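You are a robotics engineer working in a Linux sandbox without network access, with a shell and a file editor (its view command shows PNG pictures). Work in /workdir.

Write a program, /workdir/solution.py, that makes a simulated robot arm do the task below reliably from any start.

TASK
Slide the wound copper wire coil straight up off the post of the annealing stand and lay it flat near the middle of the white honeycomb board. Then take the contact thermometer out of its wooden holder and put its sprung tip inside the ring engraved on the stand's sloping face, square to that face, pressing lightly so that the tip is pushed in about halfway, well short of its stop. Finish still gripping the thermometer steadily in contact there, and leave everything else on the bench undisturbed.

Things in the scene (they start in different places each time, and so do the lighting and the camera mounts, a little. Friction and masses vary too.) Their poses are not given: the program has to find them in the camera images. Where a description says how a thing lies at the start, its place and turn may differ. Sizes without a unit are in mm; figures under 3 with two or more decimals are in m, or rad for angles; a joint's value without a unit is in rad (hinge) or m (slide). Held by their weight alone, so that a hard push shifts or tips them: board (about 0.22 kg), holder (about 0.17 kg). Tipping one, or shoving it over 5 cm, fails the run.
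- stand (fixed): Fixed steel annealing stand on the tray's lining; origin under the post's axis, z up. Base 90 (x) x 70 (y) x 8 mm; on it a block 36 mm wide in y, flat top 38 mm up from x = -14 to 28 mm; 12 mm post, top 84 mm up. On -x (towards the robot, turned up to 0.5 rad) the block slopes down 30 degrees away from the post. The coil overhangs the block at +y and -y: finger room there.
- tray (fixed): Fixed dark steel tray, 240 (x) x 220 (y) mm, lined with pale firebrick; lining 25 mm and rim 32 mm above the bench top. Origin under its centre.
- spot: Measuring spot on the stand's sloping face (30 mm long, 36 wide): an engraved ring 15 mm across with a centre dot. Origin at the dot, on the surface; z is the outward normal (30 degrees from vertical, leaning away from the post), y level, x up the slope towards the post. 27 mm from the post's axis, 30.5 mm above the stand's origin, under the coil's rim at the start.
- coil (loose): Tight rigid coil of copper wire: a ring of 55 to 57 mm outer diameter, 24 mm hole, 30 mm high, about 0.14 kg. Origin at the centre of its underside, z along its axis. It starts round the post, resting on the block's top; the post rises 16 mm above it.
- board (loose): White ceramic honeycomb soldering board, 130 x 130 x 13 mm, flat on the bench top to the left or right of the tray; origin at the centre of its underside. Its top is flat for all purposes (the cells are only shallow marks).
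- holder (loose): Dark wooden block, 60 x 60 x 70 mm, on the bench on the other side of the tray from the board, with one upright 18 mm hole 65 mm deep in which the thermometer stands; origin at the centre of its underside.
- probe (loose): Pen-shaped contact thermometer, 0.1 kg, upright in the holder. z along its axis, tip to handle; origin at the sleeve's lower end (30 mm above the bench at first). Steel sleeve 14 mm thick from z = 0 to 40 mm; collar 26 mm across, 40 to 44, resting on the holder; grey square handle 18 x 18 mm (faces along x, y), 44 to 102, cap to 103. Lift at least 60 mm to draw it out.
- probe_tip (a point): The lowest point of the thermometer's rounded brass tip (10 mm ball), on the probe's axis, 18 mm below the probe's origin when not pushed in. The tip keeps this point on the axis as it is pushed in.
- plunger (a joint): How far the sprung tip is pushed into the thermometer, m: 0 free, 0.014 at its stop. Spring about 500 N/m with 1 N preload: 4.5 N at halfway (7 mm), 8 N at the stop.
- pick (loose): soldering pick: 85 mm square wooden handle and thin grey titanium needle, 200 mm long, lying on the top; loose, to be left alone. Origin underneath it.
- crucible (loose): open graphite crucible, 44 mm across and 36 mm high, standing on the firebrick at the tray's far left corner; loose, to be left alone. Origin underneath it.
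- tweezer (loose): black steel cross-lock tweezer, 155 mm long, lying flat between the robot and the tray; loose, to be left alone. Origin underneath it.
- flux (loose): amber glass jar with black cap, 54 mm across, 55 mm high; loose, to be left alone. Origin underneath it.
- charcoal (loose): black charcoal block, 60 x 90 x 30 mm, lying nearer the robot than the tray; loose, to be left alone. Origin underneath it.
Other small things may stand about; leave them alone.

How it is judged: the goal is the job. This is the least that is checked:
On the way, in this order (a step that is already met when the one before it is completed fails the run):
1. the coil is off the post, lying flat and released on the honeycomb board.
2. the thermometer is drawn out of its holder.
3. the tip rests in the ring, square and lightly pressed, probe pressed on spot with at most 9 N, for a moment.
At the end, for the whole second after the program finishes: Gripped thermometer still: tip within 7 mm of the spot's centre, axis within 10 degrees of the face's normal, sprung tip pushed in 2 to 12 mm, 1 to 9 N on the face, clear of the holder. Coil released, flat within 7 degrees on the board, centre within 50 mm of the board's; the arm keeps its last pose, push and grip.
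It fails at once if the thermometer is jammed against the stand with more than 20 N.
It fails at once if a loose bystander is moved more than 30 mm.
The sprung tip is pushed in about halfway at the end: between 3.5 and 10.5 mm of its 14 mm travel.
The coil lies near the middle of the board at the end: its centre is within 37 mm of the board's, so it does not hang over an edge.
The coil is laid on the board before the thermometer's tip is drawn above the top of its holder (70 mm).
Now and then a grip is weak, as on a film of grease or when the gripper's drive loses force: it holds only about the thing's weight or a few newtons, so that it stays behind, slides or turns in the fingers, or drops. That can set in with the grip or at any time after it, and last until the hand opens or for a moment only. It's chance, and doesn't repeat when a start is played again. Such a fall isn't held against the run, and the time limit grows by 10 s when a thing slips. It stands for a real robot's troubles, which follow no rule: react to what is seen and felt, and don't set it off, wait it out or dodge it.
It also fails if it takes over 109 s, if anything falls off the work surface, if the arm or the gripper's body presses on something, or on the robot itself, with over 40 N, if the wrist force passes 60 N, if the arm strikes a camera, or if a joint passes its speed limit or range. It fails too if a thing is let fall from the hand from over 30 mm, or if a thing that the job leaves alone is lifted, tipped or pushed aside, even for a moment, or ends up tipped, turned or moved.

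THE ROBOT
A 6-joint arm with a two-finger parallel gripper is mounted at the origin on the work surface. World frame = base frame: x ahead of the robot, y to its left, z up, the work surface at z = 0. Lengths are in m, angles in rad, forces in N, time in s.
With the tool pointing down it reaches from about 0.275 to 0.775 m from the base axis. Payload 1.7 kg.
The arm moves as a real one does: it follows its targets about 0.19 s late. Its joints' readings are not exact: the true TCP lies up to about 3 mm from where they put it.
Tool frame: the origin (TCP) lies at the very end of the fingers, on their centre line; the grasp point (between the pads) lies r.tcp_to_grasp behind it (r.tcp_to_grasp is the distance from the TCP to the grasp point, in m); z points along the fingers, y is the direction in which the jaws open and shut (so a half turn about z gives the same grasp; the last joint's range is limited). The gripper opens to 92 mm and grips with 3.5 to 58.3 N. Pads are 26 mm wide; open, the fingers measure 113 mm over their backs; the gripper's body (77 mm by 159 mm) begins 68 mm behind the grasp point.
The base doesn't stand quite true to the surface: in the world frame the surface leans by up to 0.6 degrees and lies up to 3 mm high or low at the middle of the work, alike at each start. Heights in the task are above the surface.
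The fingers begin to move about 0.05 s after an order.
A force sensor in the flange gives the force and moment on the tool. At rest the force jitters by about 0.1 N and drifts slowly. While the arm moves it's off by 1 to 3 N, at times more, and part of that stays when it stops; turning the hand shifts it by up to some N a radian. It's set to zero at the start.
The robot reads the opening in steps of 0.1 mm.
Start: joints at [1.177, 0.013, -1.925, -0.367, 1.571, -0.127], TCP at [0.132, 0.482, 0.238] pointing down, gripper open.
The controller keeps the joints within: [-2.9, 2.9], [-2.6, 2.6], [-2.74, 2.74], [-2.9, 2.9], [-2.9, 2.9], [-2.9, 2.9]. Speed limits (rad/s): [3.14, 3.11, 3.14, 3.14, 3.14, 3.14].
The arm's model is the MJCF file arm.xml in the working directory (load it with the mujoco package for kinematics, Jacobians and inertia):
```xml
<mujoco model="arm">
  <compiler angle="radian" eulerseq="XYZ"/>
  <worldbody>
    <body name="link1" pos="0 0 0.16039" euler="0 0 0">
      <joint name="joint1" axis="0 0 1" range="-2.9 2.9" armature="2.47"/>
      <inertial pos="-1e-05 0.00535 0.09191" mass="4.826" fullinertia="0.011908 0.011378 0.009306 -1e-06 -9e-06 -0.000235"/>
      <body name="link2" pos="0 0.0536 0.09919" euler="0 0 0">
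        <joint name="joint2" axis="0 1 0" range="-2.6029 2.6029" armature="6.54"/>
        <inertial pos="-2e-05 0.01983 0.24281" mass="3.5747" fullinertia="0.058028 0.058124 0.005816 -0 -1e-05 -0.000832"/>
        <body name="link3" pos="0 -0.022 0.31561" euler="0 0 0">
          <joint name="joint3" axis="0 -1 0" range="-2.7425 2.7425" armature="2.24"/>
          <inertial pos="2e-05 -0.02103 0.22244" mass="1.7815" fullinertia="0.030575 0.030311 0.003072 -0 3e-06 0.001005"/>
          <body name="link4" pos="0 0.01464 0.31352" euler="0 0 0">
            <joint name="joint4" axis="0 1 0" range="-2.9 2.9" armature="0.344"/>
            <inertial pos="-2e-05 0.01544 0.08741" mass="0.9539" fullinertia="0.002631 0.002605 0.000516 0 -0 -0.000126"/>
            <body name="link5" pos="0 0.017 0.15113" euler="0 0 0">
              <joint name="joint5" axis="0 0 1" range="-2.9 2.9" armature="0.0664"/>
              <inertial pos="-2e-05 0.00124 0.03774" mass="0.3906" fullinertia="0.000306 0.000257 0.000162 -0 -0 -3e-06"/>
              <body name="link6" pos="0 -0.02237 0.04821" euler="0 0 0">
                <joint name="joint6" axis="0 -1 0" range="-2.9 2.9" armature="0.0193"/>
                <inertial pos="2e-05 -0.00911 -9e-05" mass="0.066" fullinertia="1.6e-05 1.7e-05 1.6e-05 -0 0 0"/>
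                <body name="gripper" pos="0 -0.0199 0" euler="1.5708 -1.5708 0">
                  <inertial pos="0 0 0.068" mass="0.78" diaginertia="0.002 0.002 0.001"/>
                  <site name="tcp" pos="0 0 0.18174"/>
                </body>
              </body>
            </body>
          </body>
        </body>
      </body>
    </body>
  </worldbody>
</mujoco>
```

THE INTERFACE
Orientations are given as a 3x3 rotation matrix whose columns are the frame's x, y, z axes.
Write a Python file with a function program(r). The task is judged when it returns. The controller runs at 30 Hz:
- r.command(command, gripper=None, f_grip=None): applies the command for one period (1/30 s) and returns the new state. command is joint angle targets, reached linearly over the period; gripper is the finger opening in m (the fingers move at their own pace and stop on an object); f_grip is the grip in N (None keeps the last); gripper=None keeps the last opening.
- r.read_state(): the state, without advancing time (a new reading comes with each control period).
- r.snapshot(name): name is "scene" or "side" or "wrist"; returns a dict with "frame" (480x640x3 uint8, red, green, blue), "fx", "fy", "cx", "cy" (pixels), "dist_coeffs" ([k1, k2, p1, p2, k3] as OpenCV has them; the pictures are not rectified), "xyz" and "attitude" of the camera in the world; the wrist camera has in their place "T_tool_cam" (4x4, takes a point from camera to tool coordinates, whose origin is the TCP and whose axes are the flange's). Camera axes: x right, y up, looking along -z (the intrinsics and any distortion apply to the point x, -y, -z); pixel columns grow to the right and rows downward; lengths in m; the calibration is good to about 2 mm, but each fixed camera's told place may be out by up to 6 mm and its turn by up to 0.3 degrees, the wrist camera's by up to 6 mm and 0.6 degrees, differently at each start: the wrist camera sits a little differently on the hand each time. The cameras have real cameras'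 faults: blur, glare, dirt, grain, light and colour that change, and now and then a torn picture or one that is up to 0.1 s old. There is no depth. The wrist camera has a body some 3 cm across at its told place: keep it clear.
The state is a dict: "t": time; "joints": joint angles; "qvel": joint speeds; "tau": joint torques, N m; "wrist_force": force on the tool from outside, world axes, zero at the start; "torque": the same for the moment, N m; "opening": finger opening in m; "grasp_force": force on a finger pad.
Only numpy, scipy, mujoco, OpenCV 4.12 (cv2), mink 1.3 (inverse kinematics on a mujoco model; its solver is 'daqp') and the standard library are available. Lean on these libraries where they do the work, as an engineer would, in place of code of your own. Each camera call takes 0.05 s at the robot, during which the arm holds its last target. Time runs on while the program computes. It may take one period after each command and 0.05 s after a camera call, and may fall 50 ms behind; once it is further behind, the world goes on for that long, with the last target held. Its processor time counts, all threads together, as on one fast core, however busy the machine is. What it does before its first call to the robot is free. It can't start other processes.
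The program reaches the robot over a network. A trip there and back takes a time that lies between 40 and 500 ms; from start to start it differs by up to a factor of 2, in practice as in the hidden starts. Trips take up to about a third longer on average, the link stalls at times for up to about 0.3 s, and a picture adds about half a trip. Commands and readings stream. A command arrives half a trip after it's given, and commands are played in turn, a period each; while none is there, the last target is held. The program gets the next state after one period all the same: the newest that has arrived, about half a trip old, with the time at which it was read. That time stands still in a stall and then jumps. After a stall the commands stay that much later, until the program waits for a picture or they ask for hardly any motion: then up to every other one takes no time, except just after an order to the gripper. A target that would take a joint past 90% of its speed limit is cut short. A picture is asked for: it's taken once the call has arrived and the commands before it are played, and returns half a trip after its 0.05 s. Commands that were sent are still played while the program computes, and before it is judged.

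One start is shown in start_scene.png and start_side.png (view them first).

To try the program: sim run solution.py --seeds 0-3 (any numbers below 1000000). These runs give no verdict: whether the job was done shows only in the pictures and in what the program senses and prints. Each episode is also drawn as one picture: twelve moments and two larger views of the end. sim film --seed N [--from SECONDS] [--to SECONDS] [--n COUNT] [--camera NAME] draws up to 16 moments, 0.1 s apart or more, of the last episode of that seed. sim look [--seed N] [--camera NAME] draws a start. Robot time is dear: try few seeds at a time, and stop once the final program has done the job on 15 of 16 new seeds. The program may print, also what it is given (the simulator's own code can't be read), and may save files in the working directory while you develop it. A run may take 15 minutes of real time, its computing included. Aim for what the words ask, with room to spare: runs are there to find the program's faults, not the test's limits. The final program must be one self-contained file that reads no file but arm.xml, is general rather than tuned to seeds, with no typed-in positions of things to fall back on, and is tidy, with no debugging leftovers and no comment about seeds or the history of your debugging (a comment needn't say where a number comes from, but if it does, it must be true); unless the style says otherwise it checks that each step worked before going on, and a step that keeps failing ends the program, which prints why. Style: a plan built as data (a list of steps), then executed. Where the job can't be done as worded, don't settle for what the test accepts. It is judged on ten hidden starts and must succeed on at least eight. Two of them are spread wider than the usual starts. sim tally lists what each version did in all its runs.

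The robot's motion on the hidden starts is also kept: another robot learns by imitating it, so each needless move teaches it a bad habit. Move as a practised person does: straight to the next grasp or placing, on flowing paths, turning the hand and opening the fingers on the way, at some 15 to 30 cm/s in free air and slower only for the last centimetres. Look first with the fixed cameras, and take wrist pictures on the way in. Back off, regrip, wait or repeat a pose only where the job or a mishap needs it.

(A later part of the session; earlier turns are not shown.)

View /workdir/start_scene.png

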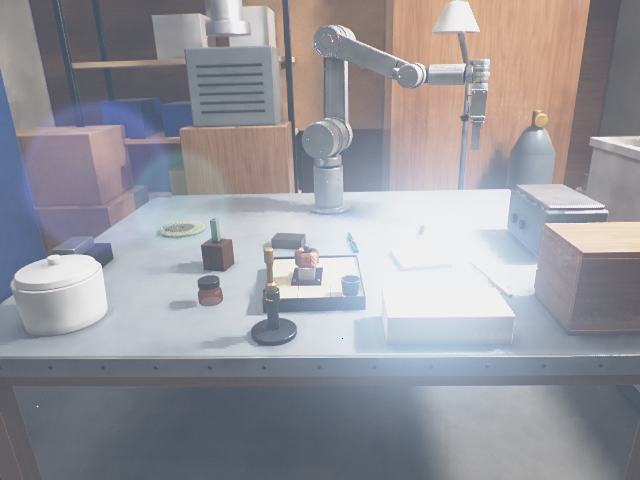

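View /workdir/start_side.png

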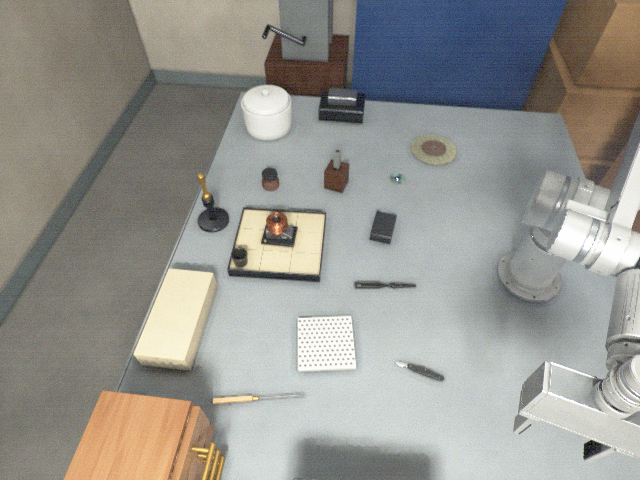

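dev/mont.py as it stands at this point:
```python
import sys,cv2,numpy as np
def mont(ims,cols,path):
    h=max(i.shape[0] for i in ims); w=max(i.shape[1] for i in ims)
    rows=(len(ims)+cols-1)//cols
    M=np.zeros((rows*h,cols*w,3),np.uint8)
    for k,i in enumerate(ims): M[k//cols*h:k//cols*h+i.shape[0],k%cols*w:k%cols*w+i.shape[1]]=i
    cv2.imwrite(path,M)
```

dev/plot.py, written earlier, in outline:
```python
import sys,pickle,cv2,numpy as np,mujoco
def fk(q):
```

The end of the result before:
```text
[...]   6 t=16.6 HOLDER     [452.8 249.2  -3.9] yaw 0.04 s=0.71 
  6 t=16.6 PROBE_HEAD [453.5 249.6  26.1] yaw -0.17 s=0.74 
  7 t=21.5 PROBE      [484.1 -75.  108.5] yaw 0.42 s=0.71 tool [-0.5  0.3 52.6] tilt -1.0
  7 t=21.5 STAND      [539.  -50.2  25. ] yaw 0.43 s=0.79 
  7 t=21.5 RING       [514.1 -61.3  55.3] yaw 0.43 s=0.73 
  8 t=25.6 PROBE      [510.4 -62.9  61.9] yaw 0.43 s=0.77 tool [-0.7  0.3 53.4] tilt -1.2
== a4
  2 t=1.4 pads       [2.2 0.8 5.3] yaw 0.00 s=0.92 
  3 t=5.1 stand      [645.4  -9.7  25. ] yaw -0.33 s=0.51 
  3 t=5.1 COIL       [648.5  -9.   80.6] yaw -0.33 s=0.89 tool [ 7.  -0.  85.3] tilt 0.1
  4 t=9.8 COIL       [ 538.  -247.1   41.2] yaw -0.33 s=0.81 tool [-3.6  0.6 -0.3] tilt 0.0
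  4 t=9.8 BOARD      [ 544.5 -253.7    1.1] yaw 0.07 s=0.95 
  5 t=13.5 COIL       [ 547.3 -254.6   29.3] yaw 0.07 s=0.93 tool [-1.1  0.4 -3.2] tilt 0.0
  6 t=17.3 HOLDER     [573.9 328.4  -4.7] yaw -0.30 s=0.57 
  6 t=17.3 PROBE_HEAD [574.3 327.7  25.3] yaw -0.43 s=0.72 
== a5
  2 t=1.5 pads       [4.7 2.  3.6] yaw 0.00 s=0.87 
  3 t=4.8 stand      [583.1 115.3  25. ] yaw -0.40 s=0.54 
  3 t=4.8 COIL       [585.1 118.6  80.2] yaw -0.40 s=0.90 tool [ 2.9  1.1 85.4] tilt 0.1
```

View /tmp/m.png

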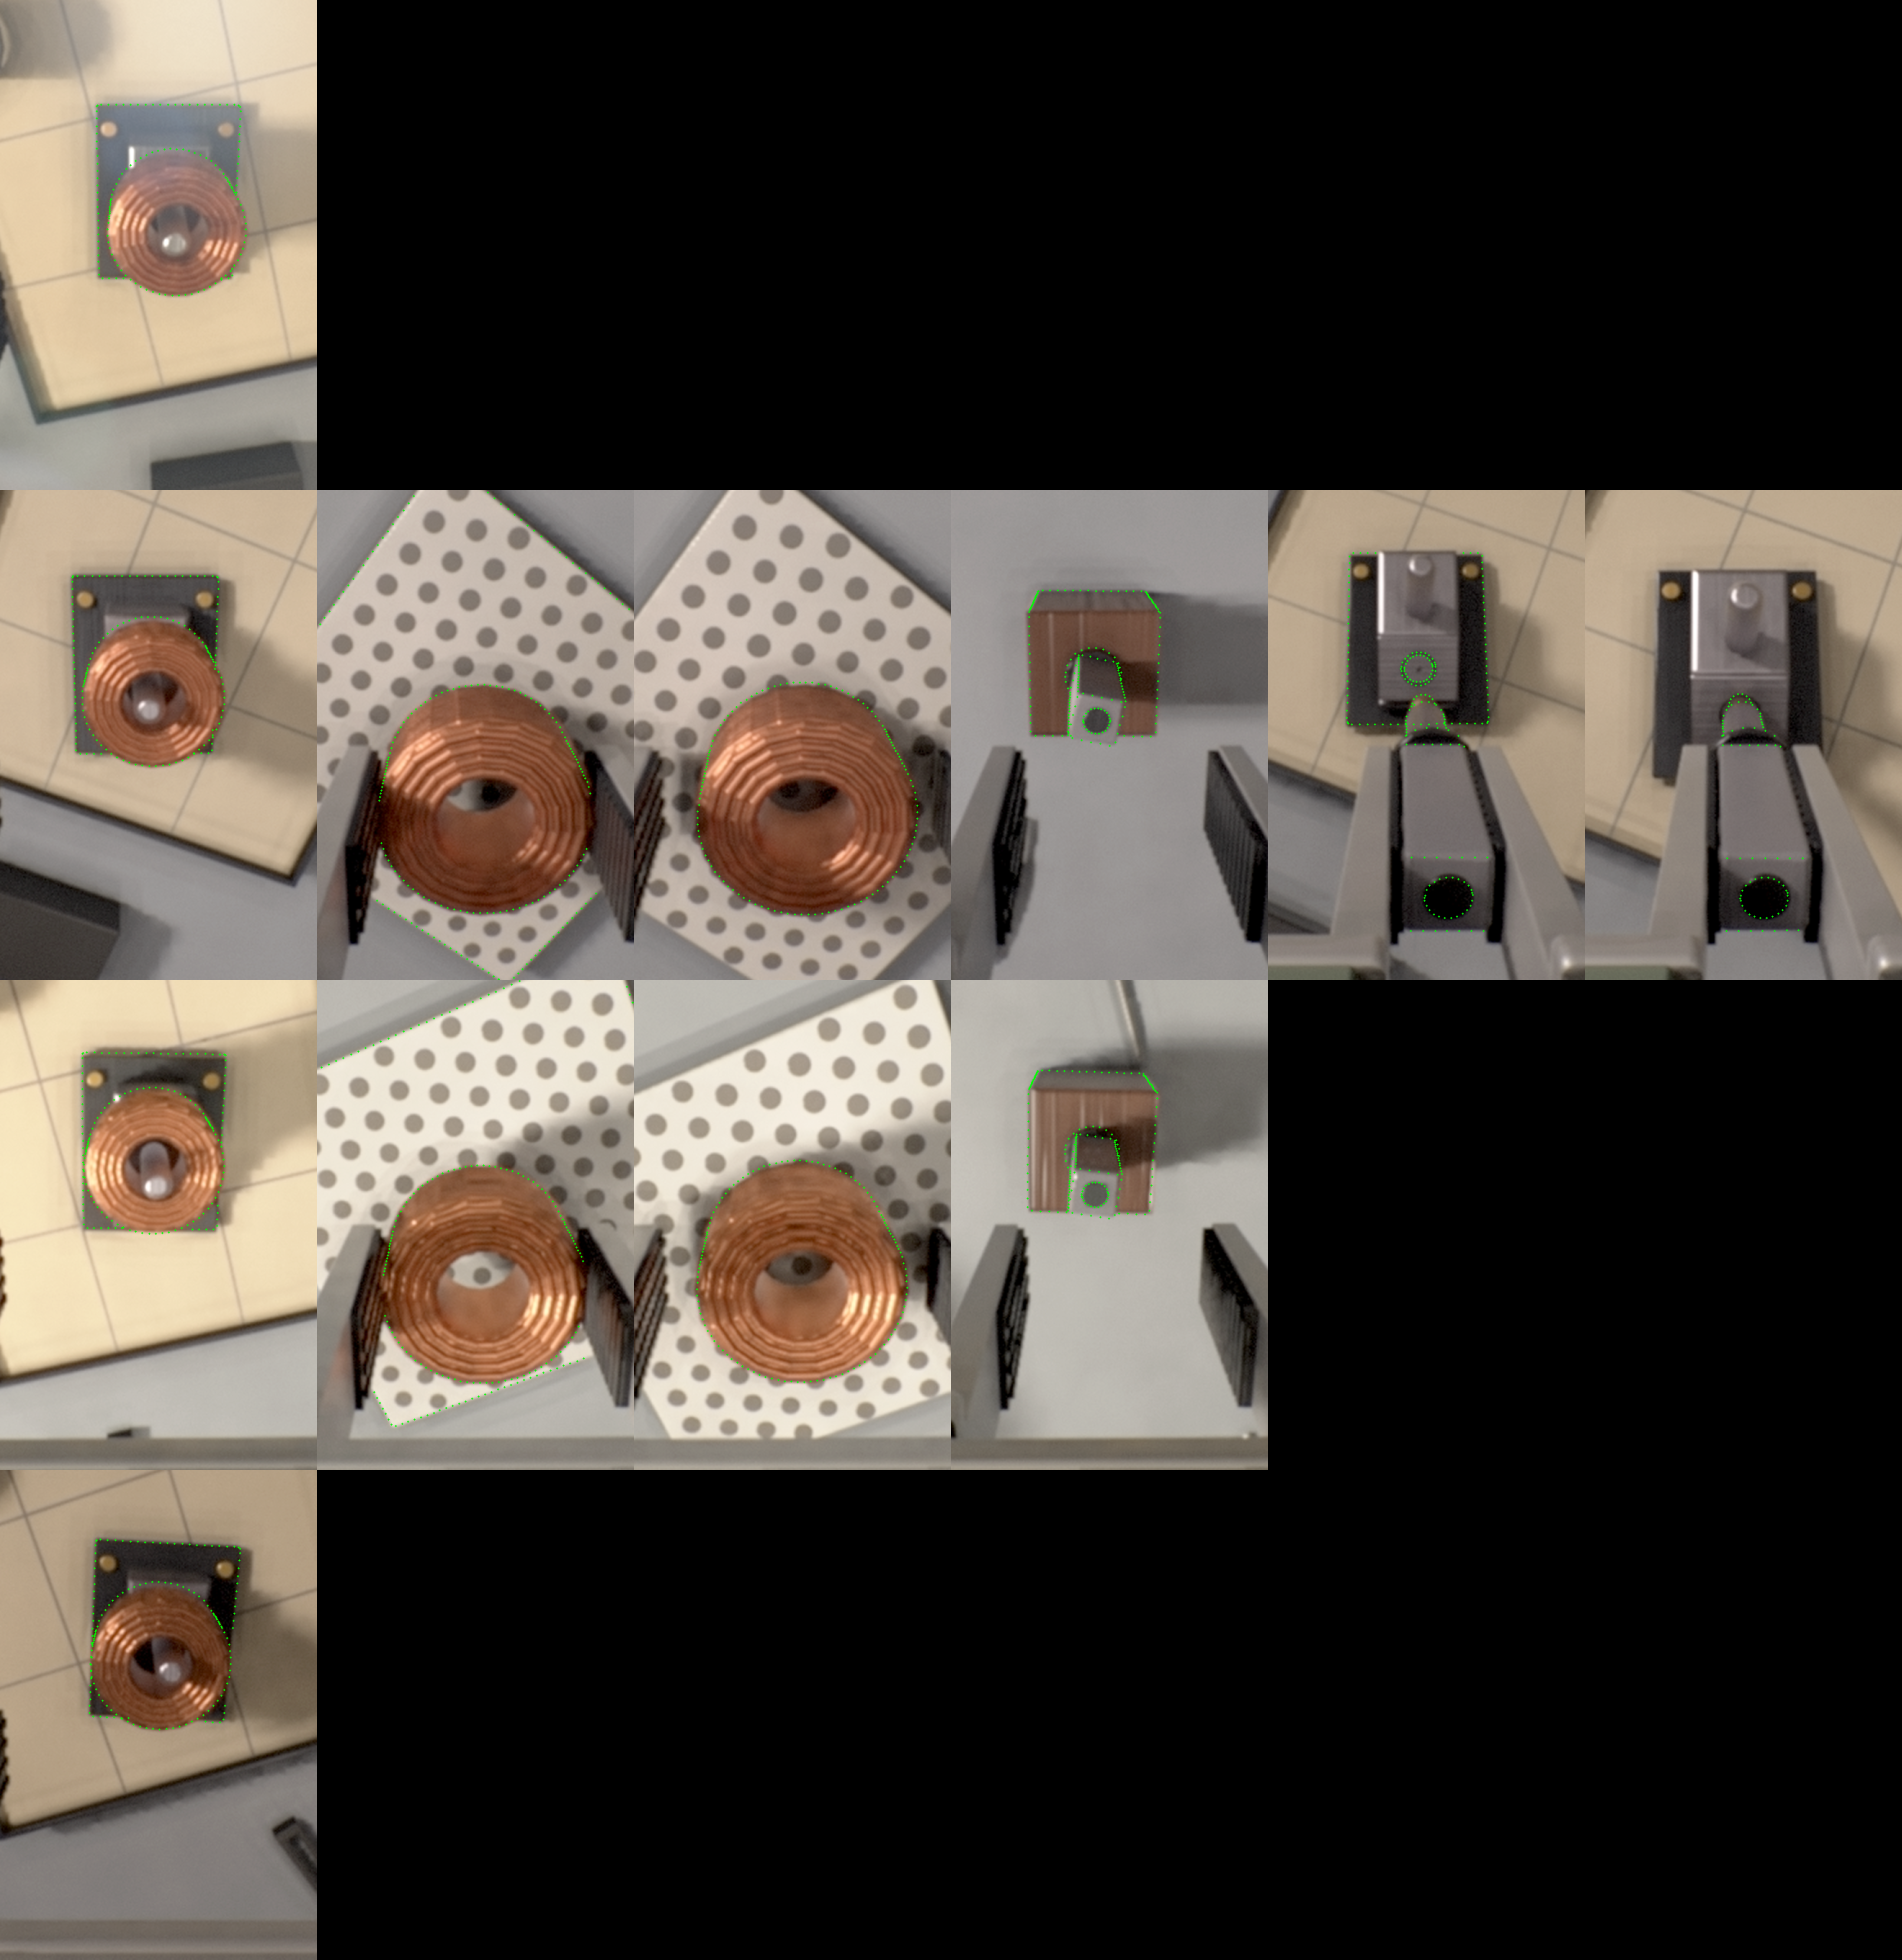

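```bash
cd /workdir; python dev/plot.py a2 /tmp/p1.png 5 13; python dev/plot.py a5 /tmp/p2.png 5 13; python dev/plot.py a4 /tmp/p3.png 17 24; python - <<'E'
import sys,pickle; sys.path.insert(0,'dev')
from mont import *
mont([cv2.resize(cv2.imread(f'/tmp/p{i}.png'),(660,1260),interpolation=cv2.INTER_AREA) for i in(1,2,3)],3,'/tmp/m2.png')
ims=[]
for n in('a2','a5','a4'):
    log,sh,_=pickle.load(open(f'data/{n}.pkl','rb')); ims+=[s[1]['frame'][:,:,::-1] for s in sh[-3:]]
    from plot import fk
    print(n)
    for l in log[-70:-25:2]: s=l[3]; print('%.2f z=%.1f op=%.1f g=%.1f fz=%.1f'%(s['t'],fk(s['joints'])[2,3]*1e3,s['opening']*1e3,s['grasp_force'],s['wrist_force'][2]))
mont(ims,3,'/tmp/m.png')
E
```

View /tmp/m.png

```text
a2
6.81 z=76.6 op=91.9 g=0.0 fz=1.0
6.88 z=73.4 op=91.9 g=0.0 fz=1.0
6.90 z=72.5 op=91.9 g=0.0 fz=0.0
6.97 z=71.2 op=91.9 g=0.0 fz=0.2
7.03 z=71.1 op=90.0 g=0.0 fz=0.4
7.16 z=71.3 op=63.0 g=0.0 fz=0.3
7.21 z=71.3 op=55.2 g=16.0 fz=0.8
7.28 z=71.3 op=55.2 g=16.0 fz=1.0
7.36 z=71.3 op=55.2 g=16.0 fz=2.6
7.42 z=71.1 op=53.6 g=7.5 fz=0.5
7.49 z=70.9 op=53.6 g=6.3 fz=1.1
7.53 z=70.8 op=53.6 g=6.2 fz=1.1
7.60 z=70.8 op=53.6 g=6.2 fz=1.0
7.67 z=70.8 op=53.6 g=6.2 fz=0.9
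7.73 z=70.8 op=53.6 g=6.2 fz=0.9
7.80 z=70.7 op=53.6 g=6.2 fz=0.9
7.87 z=70.6 op=53.6 g=6.2 fz=-1.0
7.95 z=74.4 op=53.6 g=6.2 fz=-1.6
8.02 z=82.3 op=53.6 g=6.2 fz=-0.9
8.07 z=91.1 op=53.3 g=6.2 fz=0.2
8.16 z=104.3 op=45.8 g=0.0 fz=-0.1
8.22 z=114.5 op=44.5 g=0.0 fz=-0.5
8.28 z=121.9 op=44.2 g=0.0 fz=-0.3
a5
5.83 z=92.4 op=91.9 g=0.0 fz=1.4
5.89 z=86.2 op=91.9 g=0.0 fz=0.2
5.96 z=81.2 op=91.9 g=0.0 fz=0.9
6.03 z=77.2 op=91.9 g=0.0 fz=-0.1
6.09 z=74.4 op=91.9 g=0.0 fz=-0.4
6.16 z=73.3 op=91.9 g=0.0 fz=0.3
6.22 z=73.3 op=84.6 g=0.0 fz=0.3
6.28 z=73.5 op=71.4 g=0.0 fz=0.1
6.36 z=73.5 op=54.1 g=16.1 fz=-0.5
6.42 z=73.5 op=54.1 g=16.0 fz=0.5
6.49 z=73.5 op=54.1 g=16.0 fz=1.8
6.56 z=73.5 op=53.6 g=15.6 fz=0.9
6.62 z=73.3 op=53.6 g=16.0 fz=1.3
6.67 z=73.2 op=53.6 g=16.0 fz=1.7
6.73 z=73.1 op=53.6 g=16.0 fz=1.8
6.81 z=73.1 op=53.6 g=16.0 fz=1.9
6.86 z=73.1 op=53.6 g=16.0 fz=2.1
6.95 z=73.5 op=53.6 g=16.0 fz=-2.9
7.03 z=79.4 op=53.4 g=16.0 fz=-3.2
7.08 z=88.0 op=53.3 g=16.0 fz=-2.8
7.15 z=99.1 op=47.1 g=0.0 fz=-0.3
7.22 z=109.9 op=44.7 g=0.0 fz=-0.1
7.28 z=120.1 op=44.2 g=0.0 fz=-0.7
a4
18.71 z=80.8 op=50.0 g=0.0 fz=0.0
18.80 z=77.0 op=50.0 g=0.0 fz=0.1
18.87 z=76.0 op=49.7 g=0.0 fz=0.6
18.92 z=75.9 op=42.6 g=0.0 fz=0.3
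18.95 z=76.0 op=35.5 g=0.0 fz=0.7
19.05 z=76.1 op=17.8 g=25.0 fz=1.1
19.12 z=76.1 op=17.8 g=25.0 fz=1.4
19.18 z=76.1 op=17.8 g=25.0 fz=1.7
19.23 z=76.1 op=17.9 g=14.1 fz=1.6
19.28 z=75.9 op=17.9 g=5.4 fz=0.7
19.39 z=75.5 op=17.9 g=5.0 fz=1.1
19.46 z=75.4 op=17.9 g=4.9 fz=0.6
19.50 z=75.4 op=17.9 g=4.9 fz=1.0
19.60 z=75.2 op=17.9 g=4.9 fz=0.5
19.66 z=76.2 op=17.9 g=4.9 fz=-1.3
19.72 z=81.3 op=17.9 g=4.9 fz=-2.1
19.77 z=90.8 op=17.9 g=4.9 fz=-1.5
19.84 z=103.6 op=17.9 g=4.9 fz=-0.7
19.88 z=111.6 op=17.9 g=4.9 fz=-0.1
19.98 z=128.3 op=17.7 g=4.8 fz=-0.8
20.06 z=143.3 op=9.8 g=0.0 fz=0.2
20.13 z=156.8 op=8.3 g=0.0 fz=-0.5
20.18 z=165.8 op=8.2 g=0.0 fz=0.1
```

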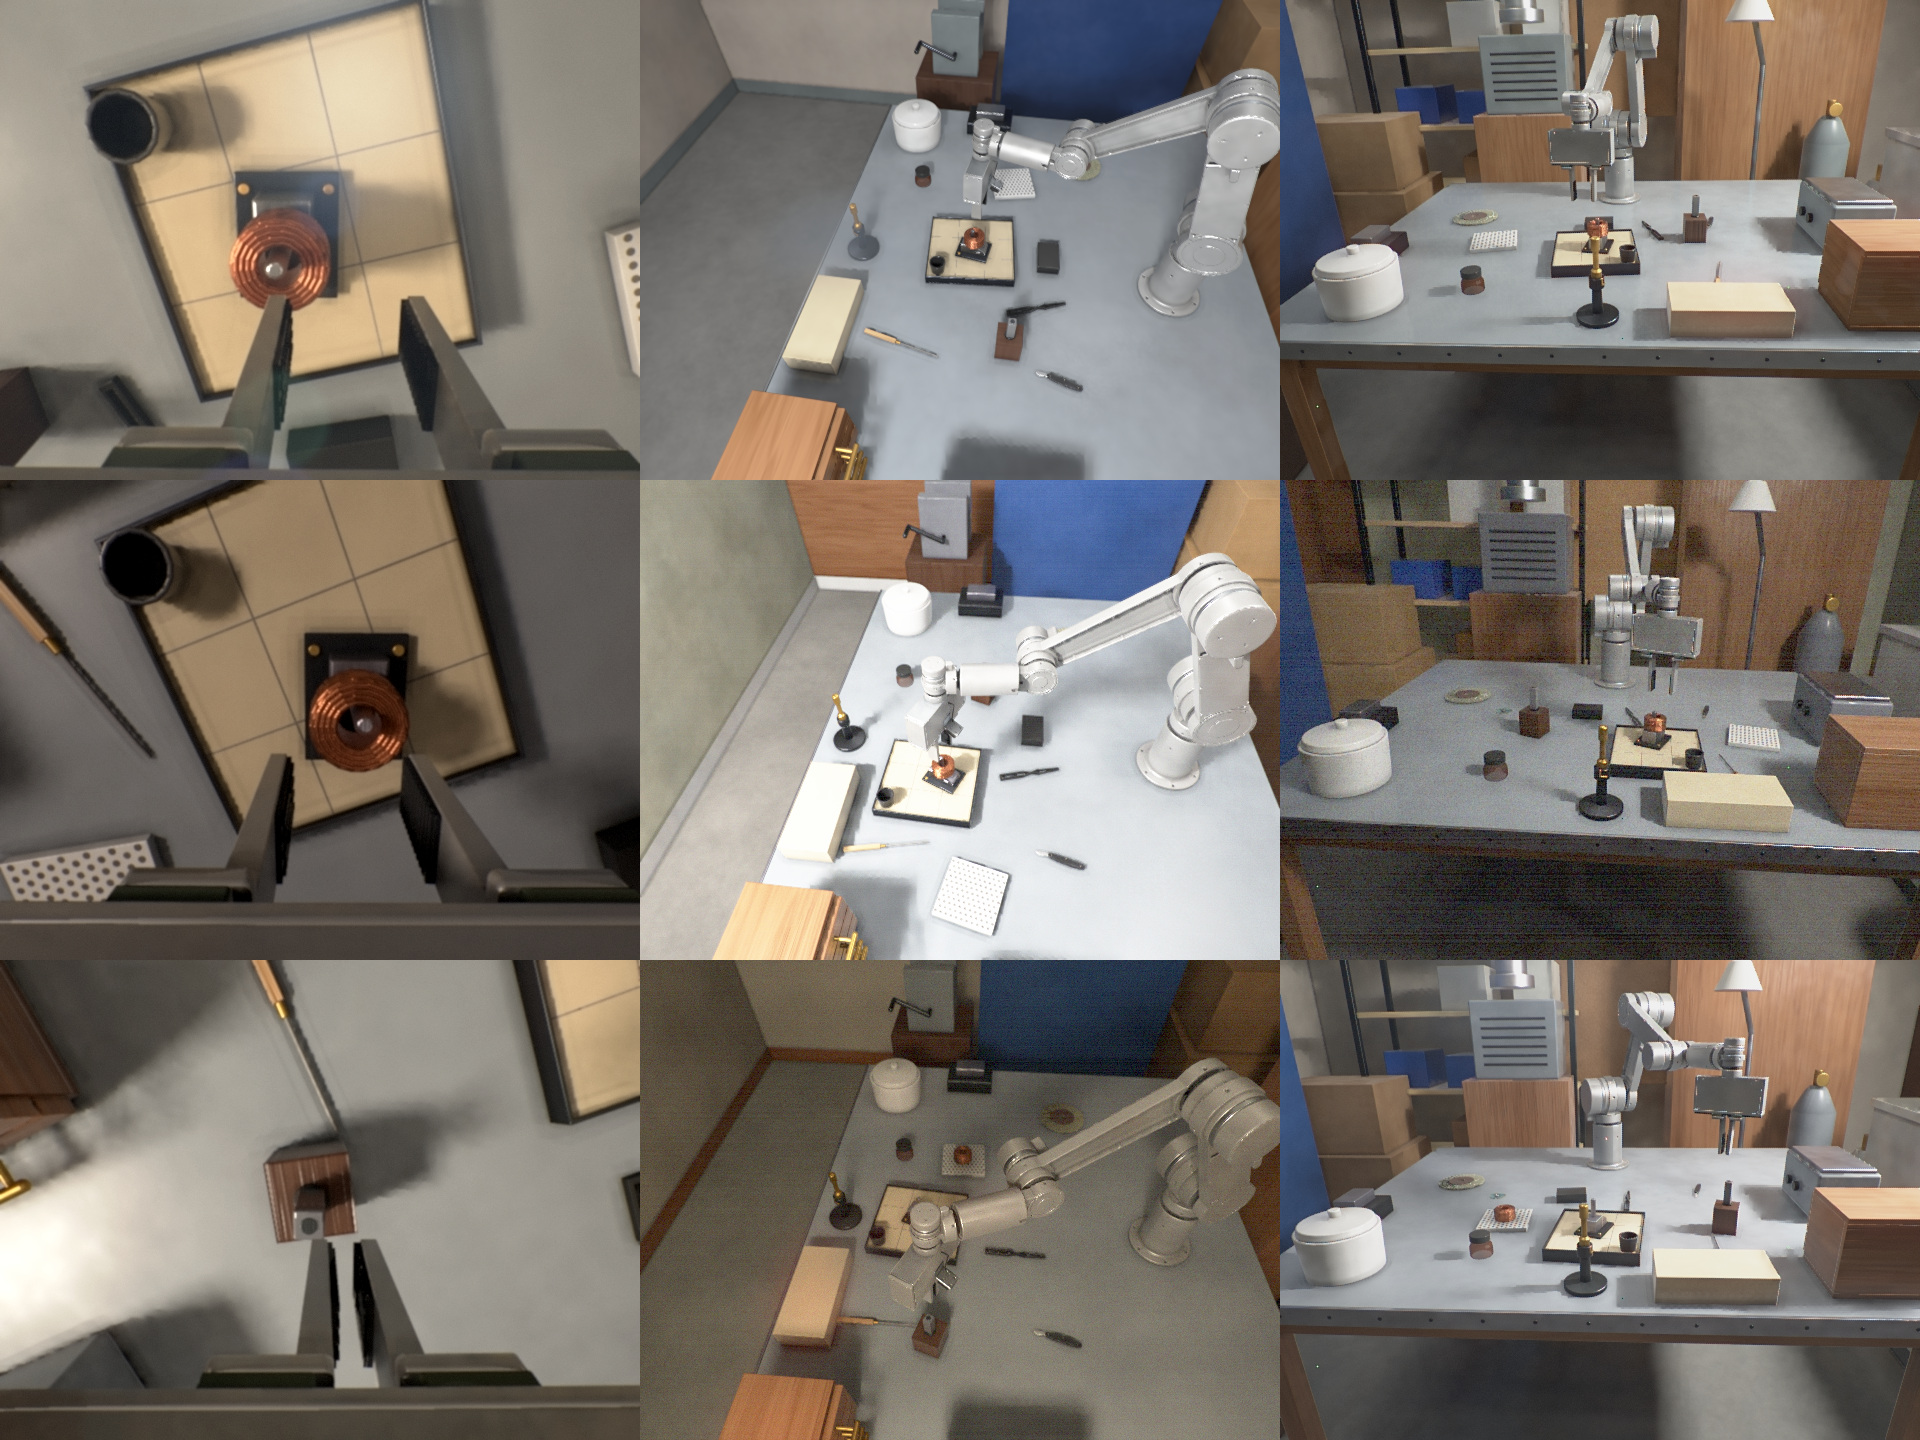

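```bash
cd /workdir; python dev/plot.py a3 /tmp/m.png; python - <<'E'
import sys,pickle; sys.path.insert(0,'dev')
from plot import *
for n in('a3','a4'):
    log,sh,_=pickle.load(open(f'data/{n}.pkl','rb'))
    print(n)
    for l in log[sh[4][3]:sh[5][3]:4]: s=l[3]; print('%.2f cmd %.1f z=%.1f op=%.1f g=%.1f fz=%.1f'%(s['t'],fk(l[0])[2,3]*1e3,fk(s['joints'])[2,3]*1e3,s['opening']*1e3,s['grasp_force'],s['wrist_force'][2]))
E
```

View /tmp/m.png

```text
a3
9.25 cmd 40.5 z=42.0 op=55.5 g=16.0 fz=-2.0
9.39 cmd 36.4 z=41.2 op=55.5 g=16.0 fz=-2.7
9.53 cmd 32.3 z=40.7 op=55.5 g=16.0 fz=-1.8
9.67 cmd 32.3 z=40.1 op=55.5 g=16.0 fz=-1.6
9.80 cmd 32.3 z=35.0 op=55.5 g=16.0 fz=-1.9
9.94 cmd 31.4 z=30.9 op=55.5 g=16.0 fz=-1.6
10.06 cmd 30.2 z=31.6 op=55.5 g=16.0 fz=-2.2
10.20 cmd 29.8 z=31.9 op=55.5 g=16.0 fz=-2.2
10.33 cmd 29.6 z=31.7 op=55.5 g=16.0 fz=-2.5
10.43 cmd 29.2 z=30.7 op=55.5 g=16.0 fz=-2.7
10.61 cmd 28.5 z=29.7 op=55.5 g=16.0 fz=-2.3
10.74 cmd 27.9 z=29.6 op=55.5 g=16.0 fz=-2.3
10.87 cmd 27.5 z=29.3 op=55.5 g=16.0 fz=-2.5
11.00 cmd 27.1 z=28.6 op=55.5 g=16.0 fz=-2.2
11.08 cmd 26.6 z=28.2 op=55.5 g=16.0 fz=-2.5
11.28 cmd 26.0 z=27.5 op=55.5 g=16.0 fz=-2.3
11.40 cmd 25.5 z=27.2 op=55.5 g=16.0 fz=-2.5
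11.53 cmd 25.1 z=26.8 op=55.5 g=16.0 fz=-2.5
11.68 cmd 24.6 z=26.2 op=55.5 g=16.0 fz=-2.5
11.80 cmd 24.1 z=25.6 op=55.5 g=16.0 fz=-2.5
11.91 cmd 23.6 z=25.5 op=55.5 g=16.0 fz=-2.3
12.05 cmd 23.3 z=25.4 op=55.5 g=16.0 fz=-0.2
12.18 cmd 25.9 z=25.4 op=55.5 g=16.0 fz=3.0
12.34 cmd 25.9 z=25.3 op=55.5 g=16.0 fz=6.1
12.47 cmd 25.9 z=25.3 op=55.5 g=16.0 fz=6.5
a4
9.78 cmd 40.5 z=40.8 op=54.9 g=16.0 fz=-1.1
9.92 cmd 37.7 z=40.4 op=54.9 g=16.0 fz=-1.0
10.04 cmd 32.6 z=40.3 op=54.9 g=16.0 fz=-1.0
10.12 cmd 31.4 z=40.3 op=54.9 g=16.0 fz=-0.9
10.31 cmd 31.4 z=39.5 op=54.9 g=16.0 fz=-0.8
10.45 cmd 31.4 z=36.4 op=54.9 g=16.0 fz=-1.0
10.58 cmd 31.2 z=31.8 op=54.9 g=16.0 fz=-1.7
10.71 cmd 30.1 z=30.7 op=54.9 g=16.0 fz=-1.4
10.84 cmd 29.3 z=31.0 op=54.9 g=16.0 fz=-1.1
10.98 cmd 29.0 z=31.2 op=54.9 g=16.0 fz=-1.3
11.11 cmd 28.9 z=31.3 op=54.9 g=16.0 fz=-1.3
11.26 cmd 28.6 z=29.9 op=54.9 g=16.0 fz=-0.7
11.39 cmd 28.0 z=29.2 op=54.9 g=16.0 fz=-0.9
11.51 cmd 27.4 z=29.0 op=54.9 g=16.0 fz=-0.8
11.66 cmd 27.0 z=28.9 op=54.9 g=16.0 fz=-0.9
11.78 cmd 26.7 z=28.5 op=54.9 g=16.0 fz=-1.2
11.92 cmd 26.2 z=27.8 op=54.9 g=16.0 fz=-0.7
12.05 cmd 25.7 z=27.3 op=54.9 g=16.0 fz=-0.7
12.18 cmd 25.3 z=27.0 op=54.9 g=16.0 fz=-0.8
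12.32 cmd 24.9 z=26.6 op=54.9 g=16.0 fz=-0.8
12.44 cmd 24.5 z=26.2 op=54.9 g=16.0 fz=-0.9
12.57 cmd 24.1 z=26.1 op=54.9 g=16.0 fz=1.3
12.72 cmd 26.5 z=26.0 op=54.9 g=16.0 fz=3.9
12.85 cmd 26.5 z=26.0 op=54.9 g=16.0 fz=6.8
12.99 cmd 26.5 z=26.0 op=54.9 g=16.0 fz=7.9
```

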